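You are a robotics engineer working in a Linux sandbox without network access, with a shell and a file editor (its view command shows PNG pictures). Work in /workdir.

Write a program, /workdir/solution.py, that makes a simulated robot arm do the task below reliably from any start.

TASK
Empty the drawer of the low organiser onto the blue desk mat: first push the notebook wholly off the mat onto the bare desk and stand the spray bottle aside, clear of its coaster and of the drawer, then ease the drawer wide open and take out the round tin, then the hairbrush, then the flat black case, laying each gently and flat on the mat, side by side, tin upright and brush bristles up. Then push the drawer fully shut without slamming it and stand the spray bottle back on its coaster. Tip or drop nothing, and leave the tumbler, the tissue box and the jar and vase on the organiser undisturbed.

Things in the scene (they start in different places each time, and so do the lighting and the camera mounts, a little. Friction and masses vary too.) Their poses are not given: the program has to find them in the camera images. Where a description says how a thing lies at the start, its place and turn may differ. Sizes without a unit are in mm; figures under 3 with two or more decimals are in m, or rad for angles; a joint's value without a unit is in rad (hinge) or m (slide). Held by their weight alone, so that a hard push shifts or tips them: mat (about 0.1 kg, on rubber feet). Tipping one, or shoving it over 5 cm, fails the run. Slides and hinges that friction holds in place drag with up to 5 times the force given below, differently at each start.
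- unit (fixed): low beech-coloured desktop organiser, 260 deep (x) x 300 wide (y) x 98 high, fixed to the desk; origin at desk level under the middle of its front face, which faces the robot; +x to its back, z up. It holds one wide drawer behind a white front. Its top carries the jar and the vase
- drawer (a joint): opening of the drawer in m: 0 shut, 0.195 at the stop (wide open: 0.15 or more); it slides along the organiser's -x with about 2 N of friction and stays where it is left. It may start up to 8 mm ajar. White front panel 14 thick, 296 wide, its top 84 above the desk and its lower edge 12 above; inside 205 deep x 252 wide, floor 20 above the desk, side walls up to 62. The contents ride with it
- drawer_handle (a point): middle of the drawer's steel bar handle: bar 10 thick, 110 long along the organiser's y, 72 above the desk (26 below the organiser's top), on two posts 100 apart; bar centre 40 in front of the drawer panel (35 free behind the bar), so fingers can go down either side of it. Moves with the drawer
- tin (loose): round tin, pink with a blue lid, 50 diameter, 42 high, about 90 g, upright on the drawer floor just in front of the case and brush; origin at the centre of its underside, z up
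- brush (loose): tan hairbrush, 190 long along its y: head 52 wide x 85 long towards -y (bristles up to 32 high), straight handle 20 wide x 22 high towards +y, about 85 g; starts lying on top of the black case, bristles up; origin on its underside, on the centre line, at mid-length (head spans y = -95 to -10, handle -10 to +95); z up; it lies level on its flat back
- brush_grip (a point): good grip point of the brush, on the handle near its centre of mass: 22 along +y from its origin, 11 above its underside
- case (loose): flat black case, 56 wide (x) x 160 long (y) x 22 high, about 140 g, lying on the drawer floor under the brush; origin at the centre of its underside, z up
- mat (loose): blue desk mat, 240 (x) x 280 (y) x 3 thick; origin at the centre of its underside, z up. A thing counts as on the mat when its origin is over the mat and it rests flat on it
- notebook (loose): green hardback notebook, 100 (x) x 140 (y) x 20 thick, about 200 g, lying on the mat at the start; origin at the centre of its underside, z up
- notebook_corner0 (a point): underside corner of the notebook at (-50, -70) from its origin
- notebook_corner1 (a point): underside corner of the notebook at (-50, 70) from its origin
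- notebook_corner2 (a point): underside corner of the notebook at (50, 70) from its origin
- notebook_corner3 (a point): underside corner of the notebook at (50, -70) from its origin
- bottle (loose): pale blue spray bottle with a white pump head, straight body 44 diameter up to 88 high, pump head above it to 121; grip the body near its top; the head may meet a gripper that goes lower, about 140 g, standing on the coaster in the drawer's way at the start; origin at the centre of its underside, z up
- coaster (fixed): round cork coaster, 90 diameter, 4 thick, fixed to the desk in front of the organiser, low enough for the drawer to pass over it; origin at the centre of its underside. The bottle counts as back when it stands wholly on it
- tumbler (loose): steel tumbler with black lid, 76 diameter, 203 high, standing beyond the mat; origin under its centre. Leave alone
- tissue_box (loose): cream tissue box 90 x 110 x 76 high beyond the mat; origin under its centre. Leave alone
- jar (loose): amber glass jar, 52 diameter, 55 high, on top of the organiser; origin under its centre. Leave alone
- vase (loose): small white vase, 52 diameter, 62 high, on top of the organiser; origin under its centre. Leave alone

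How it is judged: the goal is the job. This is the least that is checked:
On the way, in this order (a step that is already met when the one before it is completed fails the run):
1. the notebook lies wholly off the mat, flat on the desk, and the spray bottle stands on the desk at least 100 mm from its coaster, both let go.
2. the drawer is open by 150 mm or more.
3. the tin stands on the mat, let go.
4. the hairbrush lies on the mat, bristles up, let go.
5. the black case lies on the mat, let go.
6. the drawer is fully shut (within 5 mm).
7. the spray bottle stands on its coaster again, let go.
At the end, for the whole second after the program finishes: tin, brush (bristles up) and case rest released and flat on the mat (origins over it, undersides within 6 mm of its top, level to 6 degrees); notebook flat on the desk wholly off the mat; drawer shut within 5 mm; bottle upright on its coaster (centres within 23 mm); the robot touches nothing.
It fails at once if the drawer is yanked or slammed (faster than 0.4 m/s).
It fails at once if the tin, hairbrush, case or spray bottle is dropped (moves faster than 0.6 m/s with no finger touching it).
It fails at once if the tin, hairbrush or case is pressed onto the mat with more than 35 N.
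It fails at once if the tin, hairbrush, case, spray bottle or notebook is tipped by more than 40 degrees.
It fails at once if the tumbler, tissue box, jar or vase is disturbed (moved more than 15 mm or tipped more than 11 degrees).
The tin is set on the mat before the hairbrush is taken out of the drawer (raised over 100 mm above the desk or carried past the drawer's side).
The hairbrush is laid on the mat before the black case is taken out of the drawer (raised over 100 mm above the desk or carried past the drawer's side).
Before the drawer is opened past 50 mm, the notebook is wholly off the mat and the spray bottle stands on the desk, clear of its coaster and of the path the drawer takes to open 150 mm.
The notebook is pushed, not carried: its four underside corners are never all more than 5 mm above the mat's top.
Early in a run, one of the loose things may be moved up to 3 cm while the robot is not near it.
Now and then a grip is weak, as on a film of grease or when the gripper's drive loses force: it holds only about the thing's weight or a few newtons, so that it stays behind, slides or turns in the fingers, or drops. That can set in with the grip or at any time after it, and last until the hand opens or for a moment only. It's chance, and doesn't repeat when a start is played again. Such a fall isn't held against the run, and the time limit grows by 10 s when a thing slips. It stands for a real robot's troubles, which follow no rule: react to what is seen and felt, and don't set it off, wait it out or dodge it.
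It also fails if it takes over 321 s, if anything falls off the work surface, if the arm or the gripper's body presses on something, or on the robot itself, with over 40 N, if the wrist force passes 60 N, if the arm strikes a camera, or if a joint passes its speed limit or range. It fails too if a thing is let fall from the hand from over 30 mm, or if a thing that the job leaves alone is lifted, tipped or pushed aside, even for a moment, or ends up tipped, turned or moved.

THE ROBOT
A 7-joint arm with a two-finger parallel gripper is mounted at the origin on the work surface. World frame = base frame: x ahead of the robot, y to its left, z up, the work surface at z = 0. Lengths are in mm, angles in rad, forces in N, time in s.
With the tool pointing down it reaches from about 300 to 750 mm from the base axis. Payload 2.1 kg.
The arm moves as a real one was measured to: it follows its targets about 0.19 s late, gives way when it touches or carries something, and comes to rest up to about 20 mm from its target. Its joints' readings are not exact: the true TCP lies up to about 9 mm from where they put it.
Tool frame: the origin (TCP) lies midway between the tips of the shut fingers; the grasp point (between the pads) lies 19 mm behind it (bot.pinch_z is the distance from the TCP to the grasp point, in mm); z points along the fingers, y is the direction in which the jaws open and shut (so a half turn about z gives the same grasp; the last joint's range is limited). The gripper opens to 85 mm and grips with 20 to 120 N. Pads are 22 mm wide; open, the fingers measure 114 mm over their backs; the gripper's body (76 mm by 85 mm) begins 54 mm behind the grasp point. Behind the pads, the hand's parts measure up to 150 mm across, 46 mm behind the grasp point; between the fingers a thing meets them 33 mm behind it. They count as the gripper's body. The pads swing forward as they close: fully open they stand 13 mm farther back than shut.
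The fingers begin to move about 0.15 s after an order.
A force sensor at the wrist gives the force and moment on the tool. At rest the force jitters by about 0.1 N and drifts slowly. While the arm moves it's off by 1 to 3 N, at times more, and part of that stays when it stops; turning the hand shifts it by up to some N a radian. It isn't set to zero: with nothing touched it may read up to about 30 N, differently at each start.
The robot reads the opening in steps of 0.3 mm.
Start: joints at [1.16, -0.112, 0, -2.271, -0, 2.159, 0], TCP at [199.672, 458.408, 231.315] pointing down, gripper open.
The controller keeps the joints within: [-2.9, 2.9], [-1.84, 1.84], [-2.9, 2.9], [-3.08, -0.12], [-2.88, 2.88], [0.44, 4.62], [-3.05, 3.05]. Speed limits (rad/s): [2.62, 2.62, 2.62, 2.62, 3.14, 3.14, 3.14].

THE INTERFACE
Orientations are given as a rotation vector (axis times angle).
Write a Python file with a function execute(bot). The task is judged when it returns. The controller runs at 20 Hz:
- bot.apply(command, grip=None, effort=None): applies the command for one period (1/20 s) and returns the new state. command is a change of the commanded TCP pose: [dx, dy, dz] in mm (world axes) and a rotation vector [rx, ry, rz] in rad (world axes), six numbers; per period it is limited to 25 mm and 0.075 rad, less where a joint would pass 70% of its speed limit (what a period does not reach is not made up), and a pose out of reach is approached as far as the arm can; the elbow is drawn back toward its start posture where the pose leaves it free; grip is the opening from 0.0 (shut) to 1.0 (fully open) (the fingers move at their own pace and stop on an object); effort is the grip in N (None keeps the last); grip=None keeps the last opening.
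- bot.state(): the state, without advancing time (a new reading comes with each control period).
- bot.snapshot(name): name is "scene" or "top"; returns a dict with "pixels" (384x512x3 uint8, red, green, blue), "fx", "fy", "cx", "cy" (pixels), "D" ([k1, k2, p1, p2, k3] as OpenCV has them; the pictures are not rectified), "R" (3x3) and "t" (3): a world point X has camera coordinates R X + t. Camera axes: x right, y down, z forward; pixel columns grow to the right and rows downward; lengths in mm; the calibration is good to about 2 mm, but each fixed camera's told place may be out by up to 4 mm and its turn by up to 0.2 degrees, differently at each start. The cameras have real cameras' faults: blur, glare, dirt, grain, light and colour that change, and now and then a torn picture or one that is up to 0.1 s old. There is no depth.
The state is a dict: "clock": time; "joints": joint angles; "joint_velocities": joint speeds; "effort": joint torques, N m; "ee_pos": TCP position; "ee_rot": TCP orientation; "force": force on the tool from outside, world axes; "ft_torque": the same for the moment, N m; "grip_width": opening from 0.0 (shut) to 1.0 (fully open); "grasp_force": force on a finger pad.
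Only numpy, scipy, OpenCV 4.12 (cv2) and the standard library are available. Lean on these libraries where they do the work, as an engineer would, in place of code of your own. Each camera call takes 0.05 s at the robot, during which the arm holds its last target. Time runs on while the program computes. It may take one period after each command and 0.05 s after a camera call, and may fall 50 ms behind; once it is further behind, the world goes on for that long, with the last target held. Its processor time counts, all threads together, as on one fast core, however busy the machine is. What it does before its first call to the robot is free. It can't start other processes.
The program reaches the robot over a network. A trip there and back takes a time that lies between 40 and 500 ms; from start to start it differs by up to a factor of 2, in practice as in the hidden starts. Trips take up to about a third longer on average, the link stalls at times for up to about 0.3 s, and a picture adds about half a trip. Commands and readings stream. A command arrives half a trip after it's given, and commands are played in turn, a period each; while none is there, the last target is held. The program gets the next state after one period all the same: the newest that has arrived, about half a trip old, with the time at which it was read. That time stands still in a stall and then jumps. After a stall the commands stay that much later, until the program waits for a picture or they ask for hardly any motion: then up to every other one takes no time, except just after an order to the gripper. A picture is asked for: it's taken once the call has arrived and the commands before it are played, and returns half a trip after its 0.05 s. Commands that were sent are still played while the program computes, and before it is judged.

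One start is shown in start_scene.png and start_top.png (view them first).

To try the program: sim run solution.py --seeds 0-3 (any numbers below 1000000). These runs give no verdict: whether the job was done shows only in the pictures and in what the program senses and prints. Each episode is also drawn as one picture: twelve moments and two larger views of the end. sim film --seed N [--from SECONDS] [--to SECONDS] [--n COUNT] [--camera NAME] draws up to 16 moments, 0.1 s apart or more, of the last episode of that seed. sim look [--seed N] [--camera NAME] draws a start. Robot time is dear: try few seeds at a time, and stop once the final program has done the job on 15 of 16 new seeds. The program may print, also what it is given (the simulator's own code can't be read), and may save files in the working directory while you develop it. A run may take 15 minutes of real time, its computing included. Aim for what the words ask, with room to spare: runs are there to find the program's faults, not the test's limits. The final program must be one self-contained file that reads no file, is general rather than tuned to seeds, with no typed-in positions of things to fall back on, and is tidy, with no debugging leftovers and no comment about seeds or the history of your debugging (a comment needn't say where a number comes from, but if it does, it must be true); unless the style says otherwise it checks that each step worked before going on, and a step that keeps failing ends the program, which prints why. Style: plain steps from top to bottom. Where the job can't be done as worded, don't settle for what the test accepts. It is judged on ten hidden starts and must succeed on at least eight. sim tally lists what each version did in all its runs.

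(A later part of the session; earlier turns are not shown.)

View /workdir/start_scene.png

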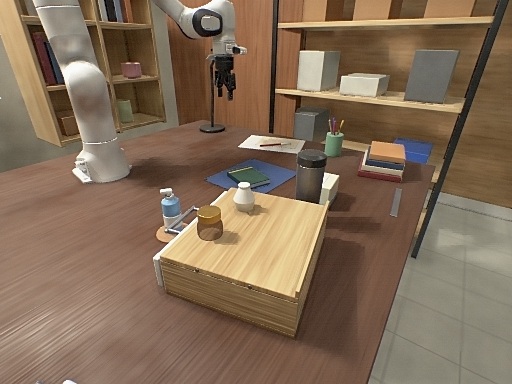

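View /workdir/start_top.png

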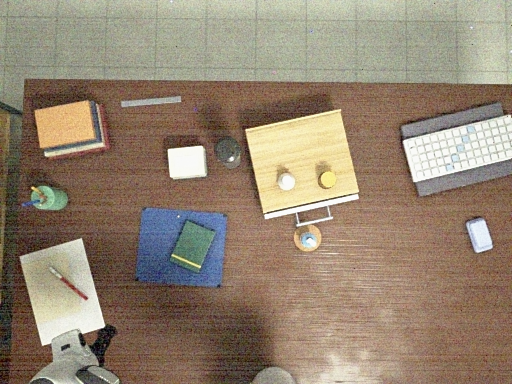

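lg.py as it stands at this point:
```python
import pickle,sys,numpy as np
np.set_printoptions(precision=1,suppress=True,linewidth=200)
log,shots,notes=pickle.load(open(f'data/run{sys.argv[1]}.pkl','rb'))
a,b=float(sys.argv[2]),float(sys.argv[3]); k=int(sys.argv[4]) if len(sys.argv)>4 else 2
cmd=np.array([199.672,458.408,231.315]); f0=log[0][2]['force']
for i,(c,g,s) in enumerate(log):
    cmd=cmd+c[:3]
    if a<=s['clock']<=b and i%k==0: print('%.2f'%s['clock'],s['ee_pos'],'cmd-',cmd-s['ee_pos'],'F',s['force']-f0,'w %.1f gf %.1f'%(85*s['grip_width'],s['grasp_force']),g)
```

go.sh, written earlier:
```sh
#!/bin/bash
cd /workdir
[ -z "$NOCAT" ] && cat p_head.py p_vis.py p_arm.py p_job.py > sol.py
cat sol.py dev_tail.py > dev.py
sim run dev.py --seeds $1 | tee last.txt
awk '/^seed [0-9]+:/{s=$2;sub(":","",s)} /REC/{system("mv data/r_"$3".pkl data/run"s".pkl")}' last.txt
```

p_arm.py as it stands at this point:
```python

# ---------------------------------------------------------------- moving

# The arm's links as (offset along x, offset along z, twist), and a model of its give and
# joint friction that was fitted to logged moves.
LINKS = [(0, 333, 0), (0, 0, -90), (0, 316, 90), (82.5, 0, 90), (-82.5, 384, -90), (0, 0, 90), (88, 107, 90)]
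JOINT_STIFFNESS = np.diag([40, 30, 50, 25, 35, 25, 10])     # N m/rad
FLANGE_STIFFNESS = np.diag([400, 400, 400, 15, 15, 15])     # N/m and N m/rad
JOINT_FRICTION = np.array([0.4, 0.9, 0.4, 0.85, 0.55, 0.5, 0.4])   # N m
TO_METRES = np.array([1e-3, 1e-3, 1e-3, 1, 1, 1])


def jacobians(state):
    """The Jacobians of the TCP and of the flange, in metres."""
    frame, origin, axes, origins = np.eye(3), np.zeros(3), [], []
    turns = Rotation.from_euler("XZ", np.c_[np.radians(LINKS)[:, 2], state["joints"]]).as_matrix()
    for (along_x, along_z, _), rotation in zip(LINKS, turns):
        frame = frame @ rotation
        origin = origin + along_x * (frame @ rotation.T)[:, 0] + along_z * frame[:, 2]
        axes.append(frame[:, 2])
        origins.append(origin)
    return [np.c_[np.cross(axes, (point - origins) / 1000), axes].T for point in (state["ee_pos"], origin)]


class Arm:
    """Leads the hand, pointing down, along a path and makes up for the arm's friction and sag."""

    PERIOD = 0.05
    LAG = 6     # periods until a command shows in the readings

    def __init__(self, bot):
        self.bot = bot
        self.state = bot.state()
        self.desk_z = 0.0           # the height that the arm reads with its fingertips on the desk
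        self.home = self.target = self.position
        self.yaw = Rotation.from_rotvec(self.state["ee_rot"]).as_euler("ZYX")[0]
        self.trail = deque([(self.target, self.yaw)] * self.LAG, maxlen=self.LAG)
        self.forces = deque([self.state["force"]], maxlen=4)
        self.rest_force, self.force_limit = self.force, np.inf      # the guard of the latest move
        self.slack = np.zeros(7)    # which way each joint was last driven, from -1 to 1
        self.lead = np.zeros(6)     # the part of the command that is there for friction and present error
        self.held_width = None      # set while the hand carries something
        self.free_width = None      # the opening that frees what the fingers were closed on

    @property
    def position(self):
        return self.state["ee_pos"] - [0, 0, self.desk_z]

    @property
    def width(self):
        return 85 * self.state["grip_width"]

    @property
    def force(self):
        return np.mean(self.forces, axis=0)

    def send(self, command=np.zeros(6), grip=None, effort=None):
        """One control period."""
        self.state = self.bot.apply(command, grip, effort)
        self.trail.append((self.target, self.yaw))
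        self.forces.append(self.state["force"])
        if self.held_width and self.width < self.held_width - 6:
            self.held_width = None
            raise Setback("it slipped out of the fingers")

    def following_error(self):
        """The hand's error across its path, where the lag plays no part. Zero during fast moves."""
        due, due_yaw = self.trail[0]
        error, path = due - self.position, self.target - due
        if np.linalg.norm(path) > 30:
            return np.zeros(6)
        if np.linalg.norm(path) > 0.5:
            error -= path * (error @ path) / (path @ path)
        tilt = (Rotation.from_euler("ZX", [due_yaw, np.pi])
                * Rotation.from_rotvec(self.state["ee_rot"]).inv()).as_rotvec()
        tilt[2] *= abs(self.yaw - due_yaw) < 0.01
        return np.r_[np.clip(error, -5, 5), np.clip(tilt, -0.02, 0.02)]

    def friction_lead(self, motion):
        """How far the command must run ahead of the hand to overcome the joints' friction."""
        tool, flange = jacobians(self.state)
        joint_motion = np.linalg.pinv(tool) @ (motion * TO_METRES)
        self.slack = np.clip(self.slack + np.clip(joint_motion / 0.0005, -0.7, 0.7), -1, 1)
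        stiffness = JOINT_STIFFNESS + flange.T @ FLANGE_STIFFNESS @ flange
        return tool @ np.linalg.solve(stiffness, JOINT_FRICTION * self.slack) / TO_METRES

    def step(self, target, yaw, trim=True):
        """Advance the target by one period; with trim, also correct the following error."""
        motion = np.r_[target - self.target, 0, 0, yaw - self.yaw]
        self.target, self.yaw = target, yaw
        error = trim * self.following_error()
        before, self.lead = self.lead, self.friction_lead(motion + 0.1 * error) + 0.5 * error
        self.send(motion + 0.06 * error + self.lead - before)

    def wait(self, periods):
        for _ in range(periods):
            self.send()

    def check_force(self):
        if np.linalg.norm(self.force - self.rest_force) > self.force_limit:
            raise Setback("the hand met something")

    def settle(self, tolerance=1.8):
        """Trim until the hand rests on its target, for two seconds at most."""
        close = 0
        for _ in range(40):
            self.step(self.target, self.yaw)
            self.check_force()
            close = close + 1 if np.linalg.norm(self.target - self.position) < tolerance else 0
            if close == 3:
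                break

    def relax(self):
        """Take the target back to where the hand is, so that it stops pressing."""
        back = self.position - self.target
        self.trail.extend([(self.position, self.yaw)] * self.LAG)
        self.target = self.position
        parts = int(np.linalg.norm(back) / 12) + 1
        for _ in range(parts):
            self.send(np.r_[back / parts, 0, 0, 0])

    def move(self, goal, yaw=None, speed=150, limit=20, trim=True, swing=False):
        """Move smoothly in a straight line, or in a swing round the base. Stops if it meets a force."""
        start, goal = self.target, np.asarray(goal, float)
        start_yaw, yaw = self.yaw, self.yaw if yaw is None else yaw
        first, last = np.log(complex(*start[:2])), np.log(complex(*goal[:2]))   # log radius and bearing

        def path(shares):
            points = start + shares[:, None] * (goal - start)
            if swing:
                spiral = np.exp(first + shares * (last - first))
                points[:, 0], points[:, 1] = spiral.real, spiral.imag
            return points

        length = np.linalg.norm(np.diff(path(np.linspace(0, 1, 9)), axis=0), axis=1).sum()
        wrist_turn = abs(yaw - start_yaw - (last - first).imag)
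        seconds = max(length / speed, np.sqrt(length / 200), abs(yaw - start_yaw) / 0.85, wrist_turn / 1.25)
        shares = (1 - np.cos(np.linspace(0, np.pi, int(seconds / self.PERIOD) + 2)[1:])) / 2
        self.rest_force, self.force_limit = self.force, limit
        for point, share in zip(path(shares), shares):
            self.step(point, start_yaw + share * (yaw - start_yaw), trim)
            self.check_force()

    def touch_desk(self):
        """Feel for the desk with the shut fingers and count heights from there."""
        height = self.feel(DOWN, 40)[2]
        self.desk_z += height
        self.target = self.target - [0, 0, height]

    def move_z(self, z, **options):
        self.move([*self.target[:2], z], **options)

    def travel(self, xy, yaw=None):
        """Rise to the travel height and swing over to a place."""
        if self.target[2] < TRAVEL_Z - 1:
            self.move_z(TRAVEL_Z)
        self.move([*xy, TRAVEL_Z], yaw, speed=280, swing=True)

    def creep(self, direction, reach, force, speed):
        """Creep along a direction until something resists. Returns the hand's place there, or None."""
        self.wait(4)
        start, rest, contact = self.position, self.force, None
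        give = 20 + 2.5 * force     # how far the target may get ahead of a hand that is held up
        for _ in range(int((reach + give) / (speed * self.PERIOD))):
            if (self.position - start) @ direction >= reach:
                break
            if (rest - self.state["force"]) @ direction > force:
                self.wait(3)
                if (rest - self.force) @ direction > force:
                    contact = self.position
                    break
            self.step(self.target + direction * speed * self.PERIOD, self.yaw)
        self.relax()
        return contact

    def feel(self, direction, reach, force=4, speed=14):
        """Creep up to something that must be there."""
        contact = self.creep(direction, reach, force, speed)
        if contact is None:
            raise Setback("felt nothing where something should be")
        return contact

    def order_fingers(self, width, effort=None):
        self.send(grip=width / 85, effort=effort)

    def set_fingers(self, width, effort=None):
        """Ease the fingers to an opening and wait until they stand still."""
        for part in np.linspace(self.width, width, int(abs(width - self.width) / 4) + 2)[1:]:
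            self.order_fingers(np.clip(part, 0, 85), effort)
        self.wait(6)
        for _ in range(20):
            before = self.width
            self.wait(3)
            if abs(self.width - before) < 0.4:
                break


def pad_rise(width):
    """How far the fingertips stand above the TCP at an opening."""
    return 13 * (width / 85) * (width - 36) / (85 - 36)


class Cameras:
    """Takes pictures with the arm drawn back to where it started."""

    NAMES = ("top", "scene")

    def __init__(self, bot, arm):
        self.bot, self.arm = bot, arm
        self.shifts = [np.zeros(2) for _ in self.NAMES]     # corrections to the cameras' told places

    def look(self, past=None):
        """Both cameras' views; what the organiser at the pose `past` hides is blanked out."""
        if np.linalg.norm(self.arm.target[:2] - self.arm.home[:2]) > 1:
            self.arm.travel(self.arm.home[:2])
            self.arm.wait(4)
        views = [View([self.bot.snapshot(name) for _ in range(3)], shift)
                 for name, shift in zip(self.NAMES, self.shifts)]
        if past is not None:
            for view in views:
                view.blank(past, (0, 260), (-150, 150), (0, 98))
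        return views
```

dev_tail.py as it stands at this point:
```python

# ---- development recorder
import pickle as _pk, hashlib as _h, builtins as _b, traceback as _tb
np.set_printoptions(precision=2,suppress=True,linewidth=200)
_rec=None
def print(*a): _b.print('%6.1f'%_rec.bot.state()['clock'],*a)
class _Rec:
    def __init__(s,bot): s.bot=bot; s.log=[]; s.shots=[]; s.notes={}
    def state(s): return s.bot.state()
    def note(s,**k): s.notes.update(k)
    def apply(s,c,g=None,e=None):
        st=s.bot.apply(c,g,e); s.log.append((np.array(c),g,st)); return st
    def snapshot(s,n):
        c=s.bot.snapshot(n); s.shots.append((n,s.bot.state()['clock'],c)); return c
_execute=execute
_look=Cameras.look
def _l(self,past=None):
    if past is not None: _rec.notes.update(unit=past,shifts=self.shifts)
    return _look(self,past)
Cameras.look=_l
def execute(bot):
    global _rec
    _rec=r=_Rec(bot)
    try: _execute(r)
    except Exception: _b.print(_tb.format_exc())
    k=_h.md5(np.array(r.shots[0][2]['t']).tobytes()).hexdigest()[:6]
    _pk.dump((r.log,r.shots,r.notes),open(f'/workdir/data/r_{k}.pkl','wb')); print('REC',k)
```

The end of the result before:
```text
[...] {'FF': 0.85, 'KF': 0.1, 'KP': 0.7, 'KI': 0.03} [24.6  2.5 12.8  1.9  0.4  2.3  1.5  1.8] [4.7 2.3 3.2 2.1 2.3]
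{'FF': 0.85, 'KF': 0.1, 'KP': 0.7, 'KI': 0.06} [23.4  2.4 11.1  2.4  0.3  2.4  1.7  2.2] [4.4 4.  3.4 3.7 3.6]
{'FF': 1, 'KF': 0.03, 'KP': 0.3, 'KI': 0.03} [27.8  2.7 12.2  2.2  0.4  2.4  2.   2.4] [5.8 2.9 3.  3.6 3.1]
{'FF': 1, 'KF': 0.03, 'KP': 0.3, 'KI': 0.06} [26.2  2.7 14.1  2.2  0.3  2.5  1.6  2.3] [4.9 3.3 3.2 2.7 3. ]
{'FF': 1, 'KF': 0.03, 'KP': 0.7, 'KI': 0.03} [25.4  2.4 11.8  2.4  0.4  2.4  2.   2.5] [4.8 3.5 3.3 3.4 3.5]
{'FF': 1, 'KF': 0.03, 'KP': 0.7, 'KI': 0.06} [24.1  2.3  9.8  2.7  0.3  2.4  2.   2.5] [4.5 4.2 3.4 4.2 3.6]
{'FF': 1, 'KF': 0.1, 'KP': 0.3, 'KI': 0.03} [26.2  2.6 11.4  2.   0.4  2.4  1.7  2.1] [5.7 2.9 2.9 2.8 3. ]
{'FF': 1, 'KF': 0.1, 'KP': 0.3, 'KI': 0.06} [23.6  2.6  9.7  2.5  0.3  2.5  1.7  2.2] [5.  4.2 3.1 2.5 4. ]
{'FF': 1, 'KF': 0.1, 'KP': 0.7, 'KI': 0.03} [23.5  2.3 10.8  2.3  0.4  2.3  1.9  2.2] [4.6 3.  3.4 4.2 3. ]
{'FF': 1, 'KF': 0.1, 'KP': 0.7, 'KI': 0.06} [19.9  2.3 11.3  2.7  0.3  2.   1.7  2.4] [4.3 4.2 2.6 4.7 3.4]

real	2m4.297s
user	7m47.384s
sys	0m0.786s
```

```bash
cd /workdir; python3 - <<'E'
s=open('p_arm.py').read()
s=s.replace("np.array([0.4, 0.9, 0.4, 0.85, 0.55, 0.5, 0.4])   # N m","np.array([0.45, 0.85, 0.72, 0.8, 0.57, 0.6, 0.42])    # N m")
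s=s.replace("        before, self.lead = self.lead, self.friction_lead(motion + 0.1 * error) + 0.5 * error\n        self.send(motion + 0.06 * error + self.lead - before)",
"        before = self.lead\n        self.lead = 0.75 * self.friction_lead(motion + 0.1 * error) + 0.4 * error   # all of it would hunt\n        self.send(motion + 0.05 * error + self.lead - before)")
open('p_arm.py','w').write(s)
s=open('dev_tail.py').read()
s=s.replace("        st=s.bot.apply(c,g,e);","""        st=s.bot.state(); w=85*st['grip_width']
        if INJ and 'unit' in s.notes:
            if not hasattr(s,'todo'): s.todo=list(INJ[int(s.notes['unit'][0]>INJ[2])]); s.n=0
            if s.n:
                s.n-=1
                if s.n==0: g=s.back
            elif s.todo and st['grasp_force']>30 and abs(w-s.todo[0][0])<1.5 and s.todo[0][1](*to_local(s.notes['unit'],st['ee_pos'][:2]),st['ee_pos'][2]):
                s.todo.pop(0); s.n=6; s.back=(w-14)/85; g=(w+6)/85; print('INJECT drop',w)
        st=s.bot.apply(c,g,e);""")
s=s.replace("_rec=None\n","_rec=None\nINJ=None\nif __import__('os').path.exists('/workdir/inject.txt'): INJ=eval(open('/workdir/inject.txt').read())\n")
open('dev_tail.py','w').write(s)
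open('inject.txt','w').write("[[(18.7,lambda x,y,z:y>262),(54.6,lambda x,y,z:z>45)],[(41.7,lambda x,y,z:x<-170),(48,lambda x,y,z:y>185),(54.6,lambda x,y,z:y>240)],620]")
E
time ./go.sh 4,5; rm inject.txt
```

```text
seed 4: ran (266.37 s, 3.4 s of it while the program computed)
  peaks (forces smoothed over 0.04 s; joint_speed as a share of its limit): {'wrist_N': 22.63, 'joint_speed': 0.59}
  printed:
      24.8 felt [ 649.2  -191.38    0.28] 2.3 10.2 -7.6
      29.2 shift [ 9.59 -5.05  0.44] 0.8852455
      29.2 shift [ 9.52 -8.72  0.38] 0.8520901
      30.4 push [485.31 154.06  -0.01] [479.96 177.49   1.65] [575.23 186.86] [328.78 162.62] 0.1 [214, 234]
      45.5 pushed [485.46 154.27  -0.  ] [253.8  152.41   1.67] 36.7865734242238
      46.4 coaster [-106.56  -40.  ]
      47.3 bottle at [-101.    -35.25]
      56.3 grasp 44 41.7 51.0 dF [ 0.11 -0.01 -0.29] err [-1.   -0.09  1.18] gave [ 0.61 -1.03  0.08]
      59.0 INJECT drop 41.40714285714285
      59.8 Trying to stand the bottle aside: it slipped out of the fingers.
      67.5 bottle at [-241.75  -78.5 ]
      76.6 grasp 44 41.7 51.0 dF [-0.32  0.2   0.31] err [-2.24 -2.07  0.72] gave [ 3.85  3.23 -0.22]
      82.3 down 0.4 [0.06 0.03] 41.7 51.2
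      89.7 bottle miss 2.2499999999999822
      90.6 coaster [-107.19  -39.38]
      91.6 drawer [-1.99  1.  ]
      99.3 grasp 10 8.1 51.1 dF [-1.2   1.06  3.12] err [-0.1   0.41  1.37] gave [-0.03 -1.83  0.09]
     112.5 drawer [-192.7     1.58]
     114.5 tin in drawer [-150.25   58.  ] 0.0 1.41 outside [ 93.47 107.16] 0.56
     122.1 grasp 50 48.2 51.8 dF [-0.84  0.23  2.15] err [-0.41  0.68  1.31] gave [ 1.52 -0.08  0.47]
     125.2 INJECT drop 48.19519906323185
     126.0 Trying to lay the tin on the mat: it slipped out of the fingers.
     131.7 tin in drawer [-121.75   -3.75] 0.0 0.64 outside [ -47.28 -170.72] 1.41
     139.1 grasp 50 47.9 51.9 dF [-0.74 -0.01  2.85] err [-0.57  0.29  0.39] gave [2.32 0.99 0.33]
     148.0 down 1.7 [0.02 0.14] 47.9 51.9
     153.3 laid [ 0.97 -4.01  0.  ]
     155.9 hairbrush in drawer [-90.91  19.56] 0.06 1.39 outside [137.17  -7.72] 0.55
     164.5 support 42.048493050196534
     166.9 grasp 20 18.7 50.0 dF [ 0.05 -0.03 -0.9 ] err [ 1.51 -0.71 -0.58] gave [-0.95 -0.53  0.39]
     175.4 down 6.7 [0.04 0.01] 18.3 55.6
     180.7 laid [ 3.72 -3.19  0.66]
     182.9 case in drawer [-87.38  12.95] 0.07 0.87 outside [153.54 -59.55] 0.33
     191.3 grasp 56 54.6 55.8 dF [-0.15  0.49  0.95] err [-0.38  1.13  1.05] gave [ 0.61 -2.23  0.19]
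     195.3 INJECT drop 54.643852459016394
     196.1 Trying to lay the case on the mat: it slipped out of the fingers.
     202.4 case in drawer [-166.04   43.32] -0.18 0.95 outside [  22.1  -111.05] 1.08
     209.4 grasp 56 54.6 53.9 dF [-0.66  0.7   3.26] err [0.04 0.35 1.48] gave [ 0.92 -0.12  0.17]
     217.5 down 2.0 [0.11 0.04] 54.6 53.9
     223.4 laid [ 1.54 -2.59  0.91]
     224.3 drawer [-192.7     1.58]
     240.6 drawer [-2.25  1.5 ]
     240.6 shut 0.11003664843720173 2.251784116103377
     241.6 bottle at [-295.   -117.25]
     250.6 grasp 44 41.7 51.1 dF [-0.11  0.65  1.91] err [-0.57  0.82  0.19] gave [ 0.25 -1.35  0.19]
     257.7 down 0.7 [-0.01  0.  ] 41.7 51.1
     264.7 bottle miss 1.1267347735825284
     264.7 Done: every step was checked.
     265.0 REC a8f391
seed 5: ran (298.61 s, 4.56 s of it while the program computed)
  peaks (forces smoothed over 0.04 s; joint_speed as a share of its limit): {'wrist_N': 18.5, 'joint_speed': 0.54}
  printed:
      24.8 felt [ 596.8  -202.18    0.22] 2.0 3.3 -7.7
      29.5 shift [ 4.96 -7.35  0.05] 0.8307065
      29.5 shift [ 4.56 -6.67 -0.11] 0.8299726
      31.1 push [519.75 123.43   0.08] [468.16 131.69   0.14] [544.6  140.19] [366.92 120.42] 0.11 [258, 268]
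      44.3 pushed [519.75 123.43   0.08] [308.1  115.35   0.13] 38.03516347220645
      45.4 coaster [-115.31   20.31]
      46.7 bottle at [-118.75   26.75]
      54.4 grasp 44 41.7 50.9 dF [-0.04  0.04  1.62] err [-0.93  0.99  0.97] gave [ 2.45 -0.65  0.58]
      62.0 down 1.6 [-0.4  -0.63] 41.7 51.1
      70.2 bottle miss 4.422951503238548
      71.3 coaster [-115.31   20.31]
      72.6 drawer [-0.75  0.5 ]
      81.2 grasp 10 8.1 51.3 dF [-3.99  1.64  4.06] err [-1.29 -0.4   1.08] gave [ 0.72 -1.16 -0.23]
      93.7 drawer [-193.25   -0.5 ]
      96.3 tin in drawer [-154.     46.25] 0.0 1.41 outside [-71.25  17.06] 0.39
     104.5 grasp 50 47.9 51.2 dF [ 0.14 -0.1  -0.07] err [-0.96  0.32  0.87] gave [ 2.63 -0.32 -0.69]
     106.1 Trying to lay the tin on the mat: the grip is weak.
     117.6 tin in drawer [-151.75   41.75] 0.0 1.41 outside [-176.48   59.  ] 0.49
     124.8 grasp 50 47.9 51.7 dF [-0.59  0.05  2.24] err [-0.54  0.37  1.31] gave [2.15 0.14 0.35]
     134.1 down 6.7 [ 0.12 -0.02] 47.9 51.9
     139.7 laid [-1.85 -5.65  0.  ]
     142.7 hairbrush in drawer [-91.97  -2.83] -0.09 1.3 outside [-218.35    2.92] 0.25
     152.1 support 42.049284297380495
     154.6 grasp 20 18.7 49.0 dF [-0.01 -0.05 -0.71] err [ 1.57 -0.4  -0.33] gave [-0.13  1.27  0.23]
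     158.2 INJECT drop 18.66715456674473
     159.0 Trying to lay the hairbrush on the mat: it slipped out of the fingers.
     165.8 hairbrush in drawer [-134.82  -33.14] -3.02 0.59 outside [-78.13 -97.32] 1.04
     173.0 support 2.7513771139572594
     175.3 grasp 20 18.7 49.2 dF [ 0.26 -0.08  0.23] err [1.76 0.02 0.27] gave [-0.64 -0.26  0.02]
     182.8 down 1.0 [0. 0.] 18.7 49.6
     188.9 laid [ 5.31 -0.78  0.13]
     191.7 case in drawer [-94.67  -4.02] -0.09 1.06 outside [-104.78  154.61] 0.3
     199.7 grasp 56 58.4 1.9 dF [-2.5  -0.68  4.07] err [-0.16 -0.73 -0.55] gave [ 1.08  1.8  -0.14]
     199.7 Trying to lay the case on the mat: the grip is weak.
     207.8 case in drawer [-90.4   -4.88] -0.08 1.07 outside [-189.06  -18.91] 0.33
     216.2 grasp 56 54.6 55.3 dF [-0.57  0.13  2.58] err [-0.36 -0.08  1.36] gave [1.89 0.72 0.16]
     217.1 INJECT drop 54.643852459016394
     217.8 Trying to lay the case on the mat: the grip is weak.
     228.9 case in drawer [-84.5   -7.41] -0.08 1.05 outside [-258.92  -84.62] 0.4
     237.2 grasp 56 54.6 56.1 dF [ 0.04 -0.07 -0.06] err [-0.36  0.37  0.61] gave [2.24 0.79 0.33]
     247.3 down 2.4 [0.1  0.04] 54.6 56.1
     253.5 laid [-0.48 -0.27 -0.27]
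     254.7 drawer [-193.24   -0.73]
     271.6 drawer [-0.74  0.5 ]
     271.6 shut 0.15460145443372042 0.7428589801949791
     272.8 bottle at [-291.75 -118.5 ]
     282.3 grasp 44 41.7 50.8 dF [ 0.02 -0.32 -0.7 ] err [-1.31 -0.51  0.02] gave [3.18 0.82 0.41]
     289.8 down 0.5 [0.68 0.75] 41.7 51.0
     297.0 bottle miss 3.4966501826748586
     297.0 Done: every step was checked.
     297.3 REC 7b6424
seed 4 drawn, picture: /workdir/pics/film_24_4.png
seed 5 drawn, picture: /workdir/pics/film_24_5.png
2 run

real	14m9.556s
user	0m0.111s
sys	0m0.051s
```

View /workdir/pics/film_24_5.png

```bash
cd /workdir; echo tinweak; python3 lg.py 5 104.3 112 3;  echo tindown; python3 lg.py 5 131 134.5 3; echo brush4; python3 lg.py 4 167 176 5; echo bottle; python3 lg.py 4 58.5 62 2; sim film --seed 4 --from 174 --to 177 --n 8 --camera scene
```

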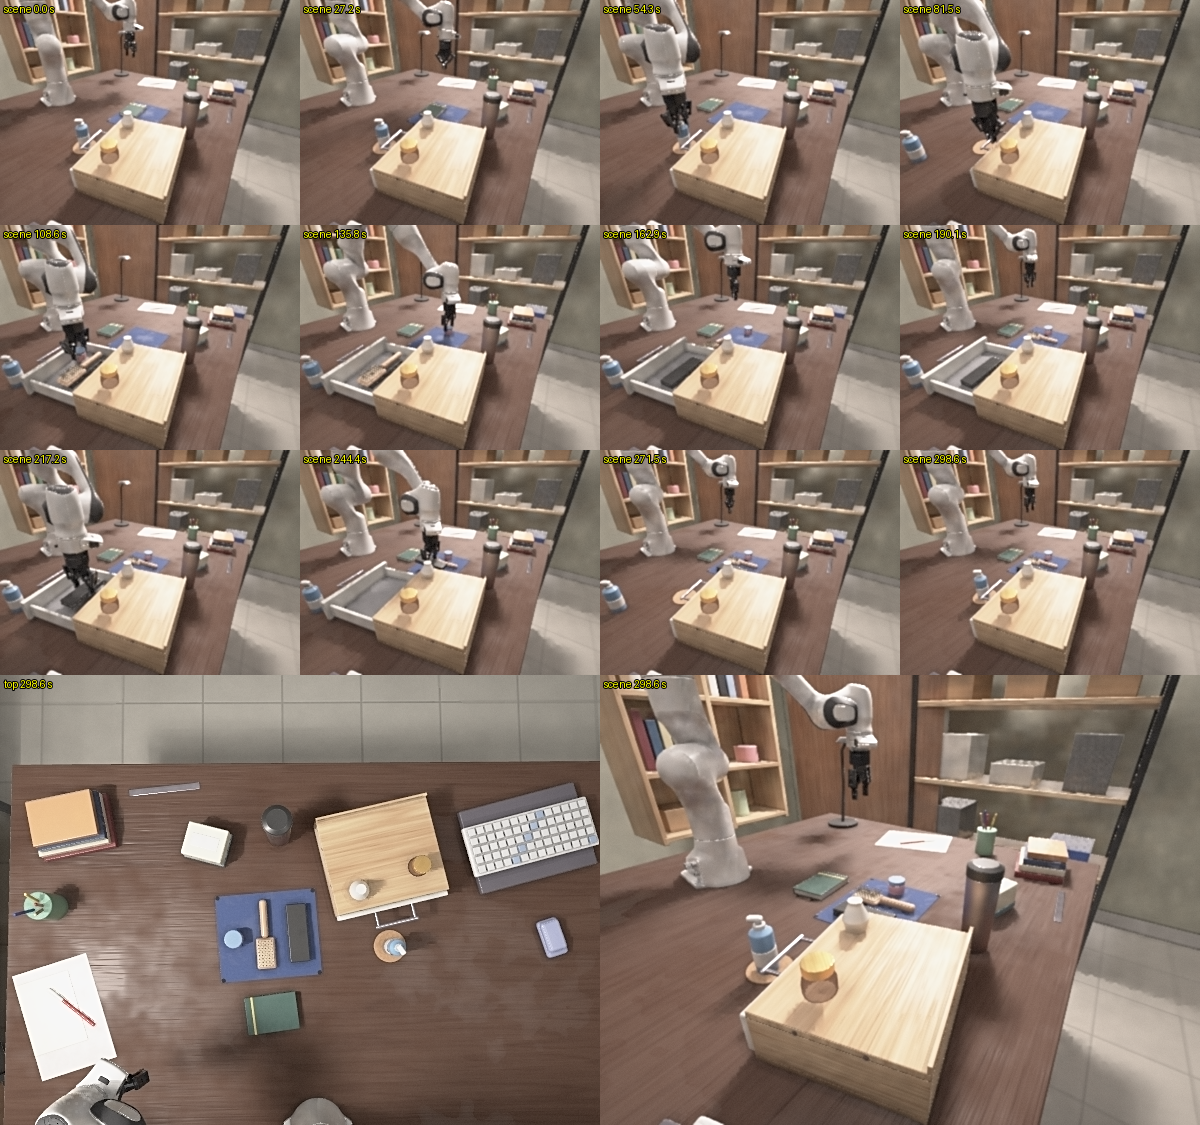

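```text
tinweak
104.38 [ 443.2 -197.4   30.6] cmd- [ 4.1 -1.6  2.5] F [ 0.4 -0.1 -0.7] w 47.9 gf 51.5 None
104.56 [ 443.1 -197.3   30.2] cmd- [ 0.2 -1.   5.4] F [-0.1  0.1  0.2] w 47.9 gf 50.9 None
104.70 [ 443.  -197.2   30. ] cmd- [-6.6  0.7 12.1] F [-0.  -0.  -0.2] w 48.9 gf 8.3 None
104.85 [ 443.  -197.2   30. ] cmd- [-6.9  0.7 18.6] F [-0.1 -0.1  0. ] w 48.9 gf 8.2 None
105.01 [ 443.  -197.2   30. ] cmd- [-7.1  0.7 27.5] F [-0.1  0.1 -0.1] w 48.9 gf 8.2 None
105.12 [ 443.  -197.4   30.1] cmd- [-7.3  0.9 37.7] F [-0.1  0.1 -1. ] w 48.9 gf 8.1 None
105.31 [ 443.2 -197.6   32.8] cmd- [-7.9  1.3 45.3] F [-0.4 -0.2 -1.1] w 48.9 gf 8.1 None
105.45 [ 443.1 -197.4   39.4] cmd- [-8.1  1.  47.6] F [ 0.2 -0.5 -1.3] w 48.9 gf 8.1 None
105.58 [ 443.2 -197.2   48.1] cmd- [-8.5  0.7 45.3] F [-0.4  0.3 -0.6] w 48.9 gf 8.1 None
105.75 [ 443.2 -196.8   61.7] cmd- [-8.9  0.1 34.8] F [ 0.4  0.  -0.7] w 48.9 gf 8.1 None
105.88 [ 443.1 -196.8   71.1] cmd- [-8.8  0.1 25.5] F [ 0.2  0.3 -1. ] w 48.9 gf 8.1 None
106.05 [ 442.7 -197.2   80.1] cmd- [-8.5  0.5 16.5] F [-0.2  0.1 -0.8] w 48.9 gf 8.1 None
106.21 [ 442.5 -197.7   84.8] cmd- [-7.   0.9  6.1] F [ 0.1 -0.1 -0.5] w 48.9 gf 8.1 None
106.35 [ 442.4 -198.    85.8] cmd- [-6.9  1.3  5.1] F [ 0.3 -0.2 -0.7] w 48.9 gf 8.1 None
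106.50 [ 442.2 -198.2   85.7] cmd- [ 1.8 -0.9 -2.5] F [ 0.1 -0.  -0.8] w 48.9 gf 8.1 None
106.64 [ 441.2 -197.8   85.1] cmd- [ 5.  -1.4 -4.2] F [ 0.1 -0.  -0.8] w 48.9 gf 8.1 None
106.81 [ 440.5 -197.3   84.4] cmd- [ 6.6 -1.5 -6.2] F [ 0.1 -0.1 -0.6] w 48.9 gf 8.1 None
106.93 [ 439.9 -196.2   82.3] cmd- [ 7.8 -2.6 -6.9] F [ 0.2 -0.4 -1. ] w 48.9 gf 8.1 None
107.10 [ 440.  -195.1   77.7] cmd- [ 8.2 -4.7 -5. ] F [ 0.2 -0.2 -0.7] w 48.9 gf 8.1 None
107.25 [ 440.9 -194.6   74.2] cmd- [ 6.9 -6.6 -4.2] F [ 0.5 -0.2 -0.9] w 48.9 gf 8.1 None
107.38 [ 441.7 -194.7   71.7] cmd- [ 4.8 -8.5 -4.5] F [-0.1  0.1 -0.7] w 48.9 gf 8.1 None
107.54 [ 442.4 -195.5   69. ] cmd- [ 1.9 -6.9 -4.8] F [ 0.  -0.1 -0.7] w 48.9 gf 8.1 None
107.70 [ 442.4 -197.    66.2] cmd- [ 0.5 -3.8 -5. ] F [ 0.1 -0.1 -0.8] w 48.9 gf 8.1 None
107.84 [ 442.  -198.9   63.7] cmd- [ 1.4 -0.5 -5.2] F [-0.   0.3 -0.8] w 48.9 gf 8.1 None
108.00 [ 441.5 -200.3   60.9] cmd- [ 3.3  4.3 -5.1] F [-0.3 -0.  -0.8] w 48.9 gf 8.1 None
108.16 [ 441.5 -200.1   58. ] cmd- [ 3.5  4.8 -4.9] F [-0.2  0.3 -0.9] w 48.9 gf 8.1 None
108.30 [ 442.  -199.    55.5] cmd- [ 2.8  3.4 -5.1] F [-0.2 -0.2 -0.8] w 48.9 gf 8.1 None
108.45 [ 443.1 -196.5   52.8] cmd- [ 1.1 -0.3 -5.1] F [ 0.1 -0.4 -0.9] w 48.9 gf 8.1 None
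108.60 [ 443.9 -194.8   50.2] cmd- [-1.3 -5.4 -5.1] F [-0.1 -0.  -0.9] w 48.9 gf 8.1 None
108.60 [ 443.9 -194.8   50.2] cmd- [-2.4 -7.8 -7.8] F [-0.1 -0.  -0.9] w 48.9 gf 8.1 None
108.91 [ 444.  -194.8   44.6] cmd- [-2.8 -8.2 -4.9] F [ 0.2 -0.4 -0.8] w 48.9 gf 8.1 None
109.06 [ 443.6 -195.7   41.9] cmd- [-2.5 -7.4 -4.9] F [-0.  -0.1 -0.6] w 48.9 gf 8.1 None
109.21 [ 442.6 -197.9   39.3] cmd- [-1.1 -4.1 -4.9] F [-0.2 -0.4 -0.8] w 48.9 gf 8.1 None
109.36 [ 442.  -199.1   36.6] cmd- [ 1.1 -0.2 -4.9] F [-0.3  0.3 -0.8] w 48.9 gf 8.1 None
109.50 [ 441.8 -199.2   34. ] cmd- [ 3.5  2.2 -5. ] F [-0.1 -0.2 -0.8] w 48.9 gf 8.1 None
109.65 [ 441.7 -199.2   31.3] cmd- [ 5.7  2.2 -4.9] F [ 0.  -0.2 -0.7] w 48.9 gf 8.1 None
109.81 [ 441.8 -199.1   29. ] cmd- [ 6.9  1.9 -5.2] F [-0.3 -0.3  0.9] w 48.9 gf 8.3 None
109.96 [ 442.8 -198.3   27.7] cmd- [ 5.8  1.2 -6.7] F [ 0.2 -0.3  0.9] w 48.9 gf 8.5 None
110.10 [ 443.3 -197.6   26. ] cmd- [ 4.8  0.3 -7.6] F [ 0.4 -0.4  0.9] w 48.9 gf 8.7 None
110.26 [ 443.5 -197.2   23.3] cmd- [ 4.4 -0.3 -7.7] F [ 0.2 -0.3  0.9] w 48.9 gf 9.0 None
110.40 [ 443.2 -197.1   20.7] cmd- [ 4.5 -0.7 -7.8] F [-0.1 -0.3  0.4] w 48.9 gf 8.2 None
110.55 [ 444.2 -197.6   19.8] cmd- [ 3.6 -0.4 -7.8] F [-0.3  0.   3.4] w 48.9 gf 6.2 None
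110.70 [ 444.7 -197.8   19.7] cmd- [ 4.8 -0.4  3.6] F [-0.7  0.1  5.2] w 48.9 gf 7.0 0.6171997323519572
110.83 [ 445.5 -198.2   19.7] cmd- [ 4.  -0.   3.7] F [-0.6  0.3  6.6] w 48.9 gf 8.5 0.7438340582134493
111.01 [ 446.3 -198.5   19.9] cmd- [3.2 0.3 3.5] F [-0.1  0.1  0.2] w 48.9 gf 8.1 0.8704683840749415
111.16 [ 446.2 -198.5   19.7] cmd- [3.3 0.3 3.6] F [-0.1 -0.1 -0.1] w 59.4 gf 0.0 None
111.30 [ 446.1 -198.4   19.6] cmd- [3.4 0.2 3.8] F [ 0.  -0.2 -0. ] w 69.9 gf 0.0 None
111.45 [ 446.1 -198.4   19.5] cmd- [3.4 0.2 3.8] F [ 0.  -0.2 -0.1] w 74.0 gf 0.0 None
111.61 [ 446.1 -198.4   19.5] cmd- [3.4 0.2 3.8] F [-0.1 -0.2 -0.1] w 74.0 gf 0.0 None
111.75 [ 446.1 -198.4   19.5] cmd- [-2.4  2.8 12.9] F [-0.1 -0.2 -0.1] w 74.0 gf 0.0 None
111.90 [ 446.1 -198.4   19.5] cmd- [-6.8  3.5 23. ] F [-0.1 -0.1 -0.2] w 74.0 gf 0.0 None
tindown
131.13 [513.7 219.6  85.9] cmd- [  3.6   2.2 -22.3] F [ 0.5 -0.3 -0.8] w 47.9 gf 51.5 None
131.29 [515.1 220.3  83.8] cmd- [ -1.6   0.4 -34.1] F [ 0.   0.  -0.2] w 47.9 gf 51.5 None
131.43 [513.9 220.8  77.3] cmd- [ -0.3  -0.4 -38. ] F [-0.3 -0.   0.2] w 47.9 gf 51.5 None
131.59 [514.3 220.9  63.4] cmd- [ -0.6  -1.3 -29.4] F [ 0.4  0.6 -0.4] w 47.9 gf 51.5 None
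131.73 [513.2 220.5  48.9] cmd- [ -2.3   1.4 -12.2] F [ 0.6 -0.5 -1.2] w 47.9 gf 51.5 None
131.89 [512.4 220.2  35.4] cmd- [-1.2  2.1 -1. ] F [-0.4  0.1 -1.5] w 47.9 gf 51.5 None
132.03 [512.2 220.2  28.6] cmd- [0.8 2.4 4.1] F [ 0.2 -0.4 -1.2] w 47.9 gf 51.5 None
132.19 [512.3 220.4  27.8] cmd- [0.7 1.9 5.9] F [ 0.1 -0.1 -0.8] w 47.9 gf 51.5 None
132.34 [512.8 220.8  27.9] cmd- [0.9 0.5 4.6] F [ 0.2  0.1 -1. ] w 47.9 gf 51.5 None
132.47 [512.9 220.8  27.9] cmd- [ 1.5 -0.4  2.5] F [ 0.1  0.1 -0.9] w 47.9 gf 51.5 None
132.64 [513.  220.7  27.7] cmd- [ 1.8 -0.1  0.6] F [ 0.2 -0.  -0.9] w 47.9 gf 51.5 None
132.79 [513.3 219.8  27.5] cmd- [ 0.4  3.9 -1.2] F [ 0.1 -0.  -0.8] w 47.9 gf 51.5 None
132.94 [513.9 218.8  26.8] cmd- [-0.1  5.8 -2.6] F [-0.   0.2 -0.5] w 47.9 gf 51.5 None
133.08 [514.  218.6  25.1] cmd- [ 0.2  6.9 -3. ] F [ 0.4  0.1 -0.9] w 47.9 gf 51.5 None
133.23 [513.2 219.9  22.8] cmd- [ 2.3  6.1 -2.7] F [ 0.3  0.1 -0.8] w 47.9 gf 51.5 None
133.39 [512.5 221.1  20.4] cmd- [ 5.1  2.8 -2.5] F [ 0.1  0.1 -1. ] w 47.9 gf 51.5 None
133.54 [512.6 221.8  19.8] cmd- [ 5.3  1.3 -2.6] F [-0.4 -0.4  1.3] w 47.9 gf 51.7 None
133.64 [512.8 221.9  19.8] cmd- [ 5.2  0.8 -4. ] F [-0.7 -0.1  2.1] w 47.9 gf 51.7 None
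133.64 [512.8 221.9  19.8] cmd- [ 5.2  0.6 -6.1] F [-0.7 -0.1  2.1] w 47.9 gf 51.7 None
133.98 [514.  221.9  19.7] cmd- [ 4.   0.6 -6.7] F [-1.3  0.2  4.8] w 47.9 gf 51.9 None
134.14 [514.4 221.8  19.7] cmd- [4.7 1.7 4.3] F [-1.2  0.2  5.1] w 47.9 gf 52.0 0.6069320843091335
134.29 [514.7 221.7  19.7] cmd- [4.3 1.7 4.3] F [-1.4  0.2  6. ] w 47.9 gf 52.0 0.7387002341920375
134.41 [514.8 221.7  19.7] cmd- [4.2 1.7 4.3] F [-1.4  0.2  5.8] w 47.9 gf 52.0 0.8704683840749415
brush4
167.12 [ 561.3 -182.    48.6] cmd- [-6.1  4.8 19.8] F [ 0.1 -0.3 -0.7] w 18.7 gf 50.0 None
167.38 [ 561.3 -180.5   50.6] cmd- [-6.5  3.  34.7] F [ 0.1 -0.2 -1.1] w 18.7 gf 50.0 None
167.63 [ 560.9 -179.8   65.5] cmd- [-6.8 -0.7 30.4] F [ 0.3  0.2 -0.4] w 18.7 gf 50.0 None
167.88 [ 561.2 -180.3   82.2] cmd- [-7.2 -0.6 14.2] F [ 0.2 -0.1 -0.7] w 18.7 gf 50.0 None
168.13 [ 561.2 -180.3   85. ] cmd- [-5.6  3.1 10.4] F [ 0.3 -0.  -1. ] w 18.7 gf 50.0 None
168.38 [ 561.  -179.2   84.6] cmd- [-8.5 18.4 10.4] F [ 0.1 -0.6 -0.8] w 18.7 gf 50.0 None
168.63 [ 558.3 -165.9   81.9] cmd- [-13.8  33.3  13.3] F [ 0.  -0.4 -0.4] w 18.7 gf 49.9 None
168.89 [ 551.1 -136.1   81.8] cmd- [-17.3  40.2  13.4] F [ 0.9 -0.7 -1.5] w 18.3 gf 54.9 None
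169.13 [541.6 -99.3  82.2] cmd- [-19.4  43.8  13. ] F [ 0.6 -0.2 -0.8] w 18.3 gf 54.9 None
169.37 [530.3 -60.6  82.5] cmd- [-19.3  43.9  12.7] F [-0.4 -1.2 -1.2] w 18.3 gf 54.9 None
169.63 [517.1 -17.8  83.1] cmd- [-15.4  33.2  12.1] F [-0.  -0.1 -1.3] w 18.3 gf 54.9 None
169.88 [506.5  15.   83.6] cmd- [-11.7  21.2  12.1] F [ 0.5  0.1 -0.9] w 18.3 gf 55.0 None
170.13 [499.5  36.2  84.1] cmd- [-6.9  7.3 11.8] F [ 0.5  0.4 -0.5] w 18.3 gf 55.0 None
170.39 [495.2  44.1  84.7] cmd- [1.8 1.5 9.6] F [ 0.  -0.2 -0.9] w 18.3 gf 55.0 None
170.63 [495.   45.4  85. ] cmd- [ 6.9 13.3  7.3] F [ 0.9 -0.3 -0.7] w 18.3 gf 55.0 None
170.88 [495.   55.9  85.6] cmd- [ 8.7 18.8  6.6] F [ 0.  -0.9 -1. ] w 18.3 gf 55.0 None
171.13 [497.   73.5  87. ] cmd- [ 6.3 20.6  5.1] F [-0.3 -0.9 -0.9] w 18.3 gf 55.0 None
171.38 [500.4  93.5  86.1] cmd- [ 4.7 21.8  5.7] F [ 0.4  0.3 -0.9] w 18.3 gf 55.0 None
171.63 [503.  113.4  85. ] cmd- [ 3.7 21.7  7.1] F [ 0.7  0.2 -1.1] w 18.3 gf 55.0 None
171.89 [505.4 132.8  85.4] cmd- [ 2.3 18.5  6.5] F [-0.1 -0.  -0.7] w 18.3 gf 55.0 None
172.12 [506.8 147.8  85.5] cmd- [ 1.6 14.1  6.2] F [ 0.2 -0.1 -0.9] w 18.3 gf 55.0 None
172.38 [507.9 158.6  84.9] cmd- [0.7 7.  6.8] F [ 0.3  0.3 -1.2] w 18.3 gf 55.0 None
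172.63 [508.6 162.9  84.6] cmd- [-1.4  3.7 -3.1] F [ 0.3  0.4 -0.8] w 18.3 gf 55.0 None
172.88 [506.8 162.6  79.8] cmd- [  1.    3.8 -19.2] F [ 0.5 -0.  -0.5] w 18.3 gf 55.0 None
173.13 [507.6 163.4  61.5] cmd- [  0.4   3.2 -21.7] F [-0.3  0.6  0.1] w 18.3 gf 55.0 None
173.38 [506.9 164.4  37.3] cmd- [ 1.   1.8 -6. ] F [ 0.4  0.2 -1.1] w 18.3 gf 55.0 None
173.62 [505.7 164.1  24.9] cmd- [3.2 1.5 6.5] F [ 0.   0.2 -1.2] w 18.3 gf 55.0 None
173.88 [506.5 164.1  24.5] cmd- [2.5 1.4 7.4] F [ 0.2  0.1 -0.8] w 18.3 gf 55.0 None
174.13 [506.7 163.9  24.6] cmd- [6.5 3.  3.5] F [ 0.1  0.2 -0.8] w 18.3 gf 55.0 None
174.38 [507.1 164.   24.2] cmd- [6.5 2.9 0.3] F [ 0.1  0.2 -0.8] w 18.3 gf 55.0 None
174.64 [507.3 164.1  20.9] cmd- [6.2 2.8 0.2] F [-0.   0.5 -0.9] w 18.3 gf 55.0 None
174.79 [507.3 164.1  18.5] cmd- [ 6.4  2.9 -1. ] F [0.5 0.3 0.1] w 18.3 gf 55.2 None
175.12 [507.4 164.1  17.5] cmd- [ 6.2  2.8 -3.5] F [-0.2  0.   2.1] w 18.3 gf 55.4 None
175.38 [507.6 164.2  16.5] cmd- [6.  2.4 6. ] F [-0.1  0.1  4.1] w 18.3 gf 55.6 None
175.63 [508.7 164.5  16.9] cmd- [4.9 2.1 5.7] F [0.1 0.1 0. ] w 21.4 gf 0.0 0.4494948143191702
175.88 [509.3 164.7  17.3] cmd- [4.3 1.9 5.3] F [0.  0.2 0.1] w 40.7 gf 0.0 None
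bottle
58.59 [ 543.3 -283.    96.1] cmd- [-38.8 -24.   13.7] F [ 0.6 -0.1 -1.8] w 41.4 gf 53.2 None
58.69 [ 536.1 -288.5   96.2] cmd- [-40.1 -25.2  13.5] F [ 0.2  0.5 -1.9] w 41.4 gf 53.2 None
58.78 [ 529.  -294.    96.2] cmd- [-41.6 -26.5  13.5] F [-0.1  0.1 -1.6] w 41.4 gf 53.2 None
58.90 [ 519.5 -301.7   96.3] cmd- [-40.6 -25.6  13.5] F [-0.2  0.4 -1.8] w 41.4 gf 53.2 None
58.99 [ 511.4 -307.9   96.2] cmd- [-41.1 -26.   13.5] F [ 0.1  0.3 -2.2] w 41.4 gf 53.2 None
59.08 [ 503.4 -314.5   96.2] cmd- [-41.4 -26.   13.5] F [ 0.5 -0.1 -2.4] w 41.4 gf 53.2 None
59.20 [ 493.2 -322.9   96.1] cmd- [-39.2 -23.9  13.6] F [-0.2  0.5 -2.6] w 41.4 gf 53.2 None
59.29 [ 485.1 -329.4   96. ] cmd- [-38.8 -23.5  13.7] F [-0.3  0.3 -2.2] w 41.4 gf 53.2 None
59.40 [ 475.6 -336.7   96. ] cmd- [-36.9 -21.4  14.3] F [-0.9  0.6 -2.2] w 42.1 gf 35.5 None
59.48 [ 468.8 -342.4   96.6] cmd- [-36.8 -20.9  13.8] F [-0.2  0.8 -0.1] w 47.5 gf 0.0 None
59.59 [ 460.3 -349.5   98.3] cmd- [-34.5 -18.3  11.6] F [0.6 0.3 0.4] w 47.5 gf 0.0 None
59.70 [ 452.2 -356.2   99.8] cmd- [-32.  -15.8   9.3] F [0.7 0.7 0. ] w 46.8 gf 0.0 None
59.79 [ 445.4 -361.1  100.6] cmd- [-30.1 -14.4   7.8] F [0.2 0.6 0.1] w 34.3 gf 0.1 None
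59.89 [ 438.  -366.   100.9] cmd- [-5.8  2.6  9.7] F [ 0.4 -0.3  0.5] w 27.5 gf 0.1 None
59.99 [ 431.  -370.4  100.7] cmd- [ 9.6 13.  11. ] F [ 0.1  0.  -0.1] w 27.5 gf 0.0 0.36841842310694767
60.09 [ 424.9 -374.6  100. ] cmd- [15.6 17.2 11.7] F [ 0.2 -0.2 -0.4] w 27.5 gf 0.0 0.45839344262295084
60.19 [ 421.3 -377.    99.5] cmd- [19.3 19.6 12.2] F [-1.3 -0.9 -0.3] w 27.5 gf 0.0 0.5483684621389538
60.29 [ 425.2 -372.8   99.8] cmd- [15.3 15.4 11.9] F [-0.5 -0.4 -0.1] w 27.5 gf 0.0 0.638343481654957
60.39 [ 433.  -364.1  100.4] cmd- [ 7.6  6.7 11.3] F [ 0.1 -0.4 -0.6] w 31.2 gf 0.8 0.7283185011709602
60.49 [ 438.  -358.4  100.9] cmd- [ 2.6  1.  10.8] F [-0.1  1.1  0.3] w 38.7 gf 0.1 0.8182935206869631
60.60 [ 439.2 -357.1  101.1] cmd- [ 1.4 -0.3 10.6] F [-0.2 -0.2  0.1] w 47.2 gf 0.0 0.9082685402029663
60.69 [ 439.1 -357.1  101.1] cmd- [ 1.4 -0.3 10.6] F [ 0.1  0.4 -0. ] w 54.0 gf 0.1 0.9982435597189694
60.79 [ 439.2 -357.1  101.1] cmd- [ 1.4 -0.3 10.6] F [-0.   0.1  0.1] w 61.8 gf 0.0 None
60.88 [ 439.2 -357.1  101.1] cmd- [ 1.4 -0.3 10.6] F [ 0.1 -0.1  0.1] w 69.2 gf 0.0 None
61.00 [ 439.2 -357.1  101.1] cmd- [ 1.4 -0.3 10.6] F [-0.1  0.1  0.1] w 77.7 gf 0.0 None
61.09 [ 439.2 -357.1  101.1] cmd- [ 1.4 -0.3 10.6] F [-0.1 -0.   0.1] w 84.5 gf 0.0 None
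61.20 [ 439.2 -357.1  101.1] cmd- [ 1.4 -0.3 10.6] F [-0.  -0.1 -0.1] w 84.9 gf 0.0 None
61.29 [ 439.1 -357.2  101.1] cmd- [ 1.4 -0.2 10.6] F [ 0.  -0.1 -0. ] w 84.9 gf 0.0 None
61.39 [ 439.1 -357.2  101.1] cmd- [ 4.6 -3.3 14.8] F [-0.  -0.1 -0.1] w 84.9 gf 0.0 None
61.48 [ 439.  -357.4  101.1] cmd- [ 5.2 -3.8 20.3] F [-0.1 -0.1 -0. ] w 84.9 gf 0.0 None
61.59 [ 438.9 -357.5  101.1] cmd- [ 5.9 -4.  27.6] F [ 0.  -0.2  0.1] w 84.9 gf 0.0 None
61.69 [ 439.4 -357.9  101.7] cmd- [ 5.8 -3.9 35.7] F [ 0.2 -0.1  0. ] w 84.9 gf 0.0 None
61.80 [ 442.3 -359.9  104.9] cmd- [ 3.3 -1.7 41.1] F [ 0.4  0.2 -0.7] w 84.9 gf 0.0 None
61.88 [ 444.6 -361.3  108.4] cmd- [ 0.1  0.4 44.9] F [ 0.6  0.3 -0.3] w 84.9 gf 0.0 None
62.00 [ 447.4 -362.9  114.4] cmd- [-3.8  2.6 43.7] F [-0.  -0.1 -0.3] w 84.9 gf 0.0 None
picture: /workdir/pics/part_0_4.png
```

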